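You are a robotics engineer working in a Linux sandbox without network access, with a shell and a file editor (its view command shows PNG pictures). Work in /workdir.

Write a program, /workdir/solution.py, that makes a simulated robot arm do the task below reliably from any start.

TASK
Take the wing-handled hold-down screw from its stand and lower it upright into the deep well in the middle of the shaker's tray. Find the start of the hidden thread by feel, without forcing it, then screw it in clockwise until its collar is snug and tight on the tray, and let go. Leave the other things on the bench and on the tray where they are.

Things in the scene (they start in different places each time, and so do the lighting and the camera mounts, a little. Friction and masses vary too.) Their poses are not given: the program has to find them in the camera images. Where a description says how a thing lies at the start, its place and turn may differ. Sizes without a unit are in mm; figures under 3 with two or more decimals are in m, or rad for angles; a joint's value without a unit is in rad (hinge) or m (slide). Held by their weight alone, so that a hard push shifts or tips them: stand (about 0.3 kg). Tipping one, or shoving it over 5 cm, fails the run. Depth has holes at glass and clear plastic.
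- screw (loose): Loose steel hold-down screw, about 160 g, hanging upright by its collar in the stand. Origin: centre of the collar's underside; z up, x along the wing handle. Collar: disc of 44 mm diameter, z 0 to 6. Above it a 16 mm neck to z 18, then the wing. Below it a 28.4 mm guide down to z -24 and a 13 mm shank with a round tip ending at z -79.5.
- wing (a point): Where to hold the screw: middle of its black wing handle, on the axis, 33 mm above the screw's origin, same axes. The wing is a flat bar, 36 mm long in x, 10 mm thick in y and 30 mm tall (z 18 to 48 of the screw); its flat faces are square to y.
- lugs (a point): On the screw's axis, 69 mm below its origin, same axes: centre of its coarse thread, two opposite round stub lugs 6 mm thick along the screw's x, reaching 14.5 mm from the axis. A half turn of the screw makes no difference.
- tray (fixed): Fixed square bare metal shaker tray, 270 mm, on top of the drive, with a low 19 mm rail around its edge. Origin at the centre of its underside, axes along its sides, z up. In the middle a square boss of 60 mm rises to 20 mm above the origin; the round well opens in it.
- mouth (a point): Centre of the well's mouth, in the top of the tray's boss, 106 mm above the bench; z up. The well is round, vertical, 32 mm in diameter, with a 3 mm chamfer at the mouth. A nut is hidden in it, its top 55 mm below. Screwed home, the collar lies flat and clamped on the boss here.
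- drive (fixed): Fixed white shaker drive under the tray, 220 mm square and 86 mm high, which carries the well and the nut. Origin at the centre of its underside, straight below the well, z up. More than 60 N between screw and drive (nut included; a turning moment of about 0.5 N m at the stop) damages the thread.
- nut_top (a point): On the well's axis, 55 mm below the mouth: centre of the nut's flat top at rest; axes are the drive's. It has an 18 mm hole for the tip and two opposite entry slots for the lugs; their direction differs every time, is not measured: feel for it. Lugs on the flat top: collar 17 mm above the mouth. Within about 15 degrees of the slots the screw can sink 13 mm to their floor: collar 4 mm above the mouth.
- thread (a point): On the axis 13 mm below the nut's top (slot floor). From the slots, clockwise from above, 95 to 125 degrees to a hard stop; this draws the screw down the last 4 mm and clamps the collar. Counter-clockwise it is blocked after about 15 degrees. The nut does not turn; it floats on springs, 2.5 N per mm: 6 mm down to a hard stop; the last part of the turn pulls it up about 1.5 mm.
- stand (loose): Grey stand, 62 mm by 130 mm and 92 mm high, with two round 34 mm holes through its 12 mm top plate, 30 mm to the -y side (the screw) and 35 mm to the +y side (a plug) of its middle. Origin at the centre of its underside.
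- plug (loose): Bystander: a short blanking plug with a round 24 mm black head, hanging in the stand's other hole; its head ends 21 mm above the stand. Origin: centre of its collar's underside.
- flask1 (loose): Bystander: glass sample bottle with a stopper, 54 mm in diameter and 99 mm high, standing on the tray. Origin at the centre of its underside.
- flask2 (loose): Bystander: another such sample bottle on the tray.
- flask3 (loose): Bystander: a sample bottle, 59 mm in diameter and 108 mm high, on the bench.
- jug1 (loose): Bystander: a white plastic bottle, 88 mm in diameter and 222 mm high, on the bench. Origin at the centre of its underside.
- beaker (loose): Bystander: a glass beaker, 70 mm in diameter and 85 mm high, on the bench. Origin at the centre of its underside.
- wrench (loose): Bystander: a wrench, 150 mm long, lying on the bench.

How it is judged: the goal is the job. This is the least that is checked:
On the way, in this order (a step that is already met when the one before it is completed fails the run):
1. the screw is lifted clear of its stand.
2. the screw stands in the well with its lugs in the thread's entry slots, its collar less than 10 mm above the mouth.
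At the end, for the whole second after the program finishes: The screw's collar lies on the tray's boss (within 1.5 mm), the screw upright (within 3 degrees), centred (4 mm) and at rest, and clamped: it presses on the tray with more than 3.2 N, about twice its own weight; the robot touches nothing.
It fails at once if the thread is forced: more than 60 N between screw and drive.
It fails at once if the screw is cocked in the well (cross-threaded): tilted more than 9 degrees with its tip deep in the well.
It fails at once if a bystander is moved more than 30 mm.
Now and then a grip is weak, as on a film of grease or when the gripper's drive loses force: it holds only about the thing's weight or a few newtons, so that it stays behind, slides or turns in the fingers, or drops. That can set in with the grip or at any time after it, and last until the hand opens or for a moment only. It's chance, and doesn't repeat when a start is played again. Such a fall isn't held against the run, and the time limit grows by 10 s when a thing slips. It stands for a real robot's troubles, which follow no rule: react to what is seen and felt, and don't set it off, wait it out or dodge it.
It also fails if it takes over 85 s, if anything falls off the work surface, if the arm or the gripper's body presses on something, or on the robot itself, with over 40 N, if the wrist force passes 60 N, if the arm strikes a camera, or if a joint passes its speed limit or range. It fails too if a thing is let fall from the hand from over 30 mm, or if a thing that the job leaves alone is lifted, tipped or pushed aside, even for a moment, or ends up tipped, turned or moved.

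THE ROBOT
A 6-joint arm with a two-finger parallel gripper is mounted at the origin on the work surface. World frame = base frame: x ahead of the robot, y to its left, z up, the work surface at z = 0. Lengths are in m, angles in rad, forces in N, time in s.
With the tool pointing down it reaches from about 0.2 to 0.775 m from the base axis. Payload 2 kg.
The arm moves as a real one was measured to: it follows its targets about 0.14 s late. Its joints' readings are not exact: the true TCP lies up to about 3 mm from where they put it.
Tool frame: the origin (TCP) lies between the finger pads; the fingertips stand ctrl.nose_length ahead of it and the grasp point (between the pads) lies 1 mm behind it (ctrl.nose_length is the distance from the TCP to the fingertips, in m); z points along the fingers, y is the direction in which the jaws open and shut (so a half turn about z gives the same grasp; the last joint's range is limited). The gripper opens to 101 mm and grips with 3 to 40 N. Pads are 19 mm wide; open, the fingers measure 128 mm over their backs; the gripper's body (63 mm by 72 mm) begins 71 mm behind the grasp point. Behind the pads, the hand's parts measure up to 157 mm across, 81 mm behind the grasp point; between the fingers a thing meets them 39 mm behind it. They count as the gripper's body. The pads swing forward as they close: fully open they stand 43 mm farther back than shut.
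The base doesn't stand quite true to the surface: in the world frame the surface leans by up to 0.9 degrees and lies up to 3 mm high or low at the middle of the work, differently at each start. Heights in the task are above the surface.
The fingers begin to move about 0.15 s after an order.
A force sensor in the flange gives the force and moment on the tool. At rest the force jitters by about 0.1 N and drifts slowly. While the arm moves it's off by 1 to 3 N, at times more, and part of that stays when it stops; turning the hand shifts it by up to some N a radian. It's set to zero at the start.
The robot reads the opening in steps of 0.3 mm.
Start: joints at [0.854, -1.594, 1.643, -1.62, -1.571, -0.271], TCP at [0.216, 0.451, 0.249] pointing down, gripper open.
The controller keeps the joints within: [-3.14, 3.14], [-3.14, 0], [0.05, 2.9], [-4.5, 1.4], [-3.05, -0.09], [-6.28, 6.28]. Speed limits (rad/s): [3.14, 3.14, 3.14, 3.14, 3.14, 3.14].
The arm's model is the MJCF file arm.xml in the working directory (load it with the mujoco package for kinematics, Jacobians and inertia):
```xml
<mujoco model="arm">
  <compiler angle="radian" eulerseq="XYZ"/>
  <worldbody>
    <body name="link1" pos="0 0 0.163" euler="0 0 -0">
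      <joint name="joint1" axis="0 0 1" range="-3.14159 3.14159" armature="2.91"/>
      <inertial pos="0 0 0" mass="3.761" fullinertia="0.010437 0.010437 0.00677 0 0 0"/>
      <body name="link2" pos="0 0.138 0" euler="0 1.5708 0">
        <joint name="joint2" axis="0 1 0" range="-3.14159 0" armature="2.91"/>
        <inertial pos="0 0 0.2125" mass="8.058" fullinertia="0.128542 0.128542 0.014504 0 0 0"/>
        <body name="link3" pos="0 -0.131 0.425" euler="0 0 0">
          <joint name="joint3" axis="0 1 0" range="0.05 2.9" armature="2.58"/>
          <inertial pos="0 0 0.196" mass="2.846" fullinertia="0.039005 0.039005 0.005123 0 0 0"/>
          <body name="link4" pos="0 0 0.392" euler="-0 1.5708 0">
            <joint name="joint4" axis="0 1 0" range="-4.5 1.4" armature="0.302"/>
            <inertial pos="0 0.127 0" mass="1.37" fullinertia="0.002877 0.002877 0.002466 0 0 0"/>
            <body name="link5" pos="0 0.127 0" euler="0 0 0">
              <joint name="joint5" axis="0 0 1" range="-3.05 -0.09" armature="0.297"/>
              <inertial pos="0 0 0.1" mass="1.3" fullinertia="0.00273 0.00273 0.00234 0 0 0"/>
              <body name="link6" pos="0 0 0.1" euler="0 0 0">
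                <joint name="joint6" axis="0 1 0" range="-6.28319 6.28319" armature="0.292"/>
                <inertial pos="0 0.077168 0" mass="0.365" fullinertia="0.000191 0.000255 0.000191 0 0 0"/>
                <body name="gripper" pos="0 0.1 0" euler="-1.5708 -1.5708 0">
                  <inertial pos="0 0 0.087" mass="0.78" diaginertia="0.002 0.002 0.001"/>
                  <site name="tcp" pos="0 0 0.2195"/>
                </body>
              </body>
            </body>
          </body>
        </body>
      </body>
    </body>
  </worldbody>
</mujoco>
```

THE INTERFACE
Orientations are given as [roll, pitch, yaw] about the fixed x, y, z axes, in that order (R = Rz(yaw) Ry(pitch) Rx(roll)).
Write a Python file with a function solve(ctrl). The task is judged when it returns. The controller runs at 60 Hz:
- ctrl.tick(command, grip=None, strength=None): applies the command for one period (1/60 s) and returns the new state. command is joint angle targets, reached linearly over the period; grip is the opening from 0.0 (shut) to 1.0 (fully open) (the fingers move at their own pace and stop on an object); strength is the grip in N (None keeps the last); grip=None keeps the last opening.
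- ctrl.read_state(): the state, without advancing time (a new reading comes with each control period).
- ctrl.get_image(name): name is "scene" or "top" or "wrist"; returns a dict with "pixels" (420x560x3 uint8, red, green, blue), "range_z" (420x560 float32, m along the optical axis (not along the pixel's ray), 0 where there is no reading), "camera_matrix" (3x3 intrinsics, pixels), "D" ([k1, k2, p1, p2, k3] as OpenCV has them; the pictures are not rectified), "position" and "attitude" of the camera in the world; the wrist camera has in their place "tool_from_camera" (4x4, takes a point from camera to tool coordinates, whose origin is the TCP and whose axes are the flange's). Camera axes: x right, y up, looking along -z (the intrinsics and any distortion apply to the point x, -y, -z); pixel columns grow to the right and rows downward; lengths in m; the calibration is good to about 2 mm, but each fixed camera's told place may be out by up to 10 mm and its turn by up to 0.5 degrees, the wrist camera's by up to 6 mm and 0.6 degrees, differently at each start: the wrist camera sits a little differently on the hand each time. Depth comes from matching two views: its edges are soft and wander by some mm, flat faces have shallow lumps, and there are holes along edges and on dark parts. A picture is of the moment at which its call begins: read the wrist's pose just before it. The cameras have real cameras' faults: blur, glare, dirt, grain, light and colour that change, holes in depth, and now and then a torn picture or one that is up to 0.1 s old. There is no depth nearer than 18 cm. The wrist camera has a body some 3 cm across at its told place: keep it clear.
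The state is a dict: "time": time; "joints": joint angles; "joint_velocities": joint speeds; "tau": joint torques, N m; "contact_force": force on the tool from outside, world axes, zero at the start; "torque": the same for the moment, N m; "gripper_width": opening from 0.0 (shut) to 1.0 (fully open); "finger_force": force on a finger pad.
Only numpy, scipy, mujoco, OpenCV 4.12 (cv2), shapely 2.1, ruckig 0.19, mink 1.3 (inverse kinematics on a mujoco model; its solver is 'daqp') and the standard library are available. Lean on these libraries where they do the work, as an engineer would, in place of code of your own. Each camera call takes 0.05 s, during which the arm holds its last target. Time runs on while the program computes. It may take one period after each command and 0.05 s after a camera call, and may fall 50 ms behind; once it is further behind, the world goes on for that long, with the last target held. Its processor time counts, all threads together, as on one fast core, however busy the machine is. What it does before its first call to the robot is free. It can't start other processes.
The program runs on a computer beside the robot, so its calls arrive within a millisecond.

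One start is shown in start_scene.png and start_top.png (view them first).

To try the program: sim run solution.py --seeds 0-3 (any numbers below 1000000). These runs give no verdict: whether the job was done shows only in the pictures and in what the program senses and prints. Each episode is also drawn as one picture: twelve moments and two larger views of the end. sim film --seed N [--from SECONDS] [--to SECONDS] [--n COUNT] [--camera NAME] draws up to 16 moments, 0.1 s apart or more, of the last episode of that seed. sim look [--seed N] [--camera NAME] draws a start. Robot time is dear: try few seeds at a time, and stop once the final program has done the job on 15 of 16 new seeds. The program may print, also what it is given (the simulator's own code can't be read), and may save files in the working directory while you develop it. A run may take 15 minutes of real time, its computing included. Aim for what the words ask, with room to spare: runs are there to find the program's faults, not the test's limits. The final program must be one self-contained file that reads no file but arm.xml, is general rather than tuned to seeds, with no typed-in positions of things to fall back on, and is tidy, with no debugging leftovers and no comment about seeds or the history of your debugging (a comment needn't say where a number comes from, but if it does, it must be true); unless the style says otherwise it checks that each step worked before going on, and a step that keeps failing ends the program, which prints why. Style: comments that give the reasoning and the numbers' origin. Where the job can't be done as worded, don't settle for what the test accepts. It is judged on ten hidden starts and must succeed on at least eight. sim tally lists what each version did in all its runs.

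View /workdir/start_scene.png

View /workdir/start_top.png

```bash
cd /workdir; ls -la; sim --help; sim run --help; cat arm.xml | head -5; nproc; python3 -V
```

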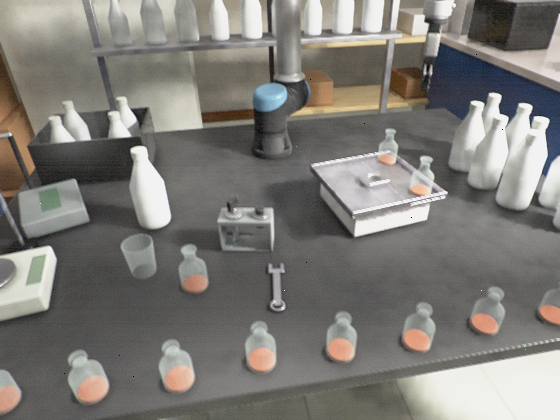

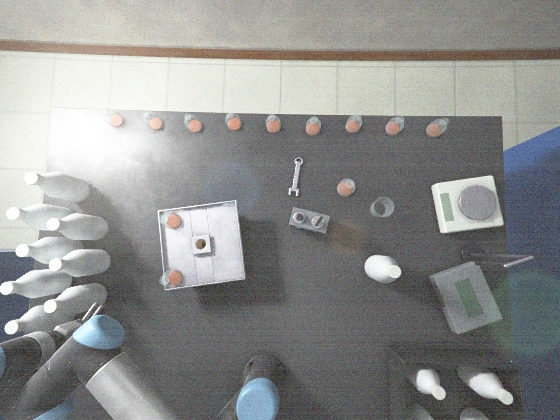

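```text
total 824
drwxr-xr-x  3 agent agent   4096 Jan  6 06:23 .
drwxr-xr-x 23 root  root    4096 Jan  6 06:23 ..
-rw-r--r--  1 agent agent   1909 Jan  1  1970 arm.xml
drwxr-xr-x  2 agent agent   4096 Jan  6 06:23 pics
-rw-r--r--  1 agent agent 374301 Jan  1  1970 start_scene.png
-rw-r--r--  1 agent agent 447781 Jan  1  1970 start_top.png
usage: sim [-h] {run,look,film,tally} ...

positional arguments:
  {run,look,film,tally}

options:
  -h, --help            show this help message and exit
usage: sim run [-h] [--seeds SEEDS] [--film] program

positional arguments:
  program

options:
  -h, --help     show this help message and exit
  --seeds SEEDS
  --film
<mujoco model="arm">
  <compiler angle="radian" eulerseq="XYZ"/>
  <worldbody>
    <body name="link1" pos="0 0 0.163" euler="0 0 -0">
      <joint name="joint1" axis="0 0 1" range="-3.14159 3.14159" armature="2.91"/>
4
Python 3.13.15
```

```bash
cd /workdir; sim look --help; sim film --help; sim tally; for s in 1 2 3; do sim look --seed $s --camera top; done; sim look --seed 1 --camera wrist; ls pics; python3 -c "import matplotlib, PIL"
```

```text
usage: sim look [-h] [--seed SEED] [--camera CAMERA]

options:
  -h, --help       show this help message and exit
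  --seed SEED
  --camera CAMERA
usage: sim film [-h] [--seed SEED] [--from START] [--to STOP] [--n N]
                [--camera CAMERA]

options:
  -h, --help       show this help message and exit
  --seed SEED
  --from START
  --to STOP
  --n N
  --camera CAMERA
no runs yet
picture: /workdir/pics/look_1.png
picture: /workdir/pics/look_2.png
picture: /workdir/pics/look_3.png
picture: /workdir/pics/look_4.png
look_1.png
look_2.png
look_3.png
look_4.png
Traceback (most recent call last):
  File "<string>", line 1, in <module>
    import matplotlib, PIL
ModuleNotFoundError: No module named 'matplotlib'
```

```bash
cd /workdir; python3 -c "
import cv2,numpy as np
I=[cv2.imread(f'pics/look_{i}.png') for i in (1,2,3,4)]
print([i.shape for i in I])
cv2.imwrite('m.png',np.vstack([np.hstack(I[:2]),np.hstack(I[2:])]))"
```

View /workdir/m.png

```text
[(420, 560, 3), (420, 560, 3), (420, 560, 3), (420, 560, 3)]
```

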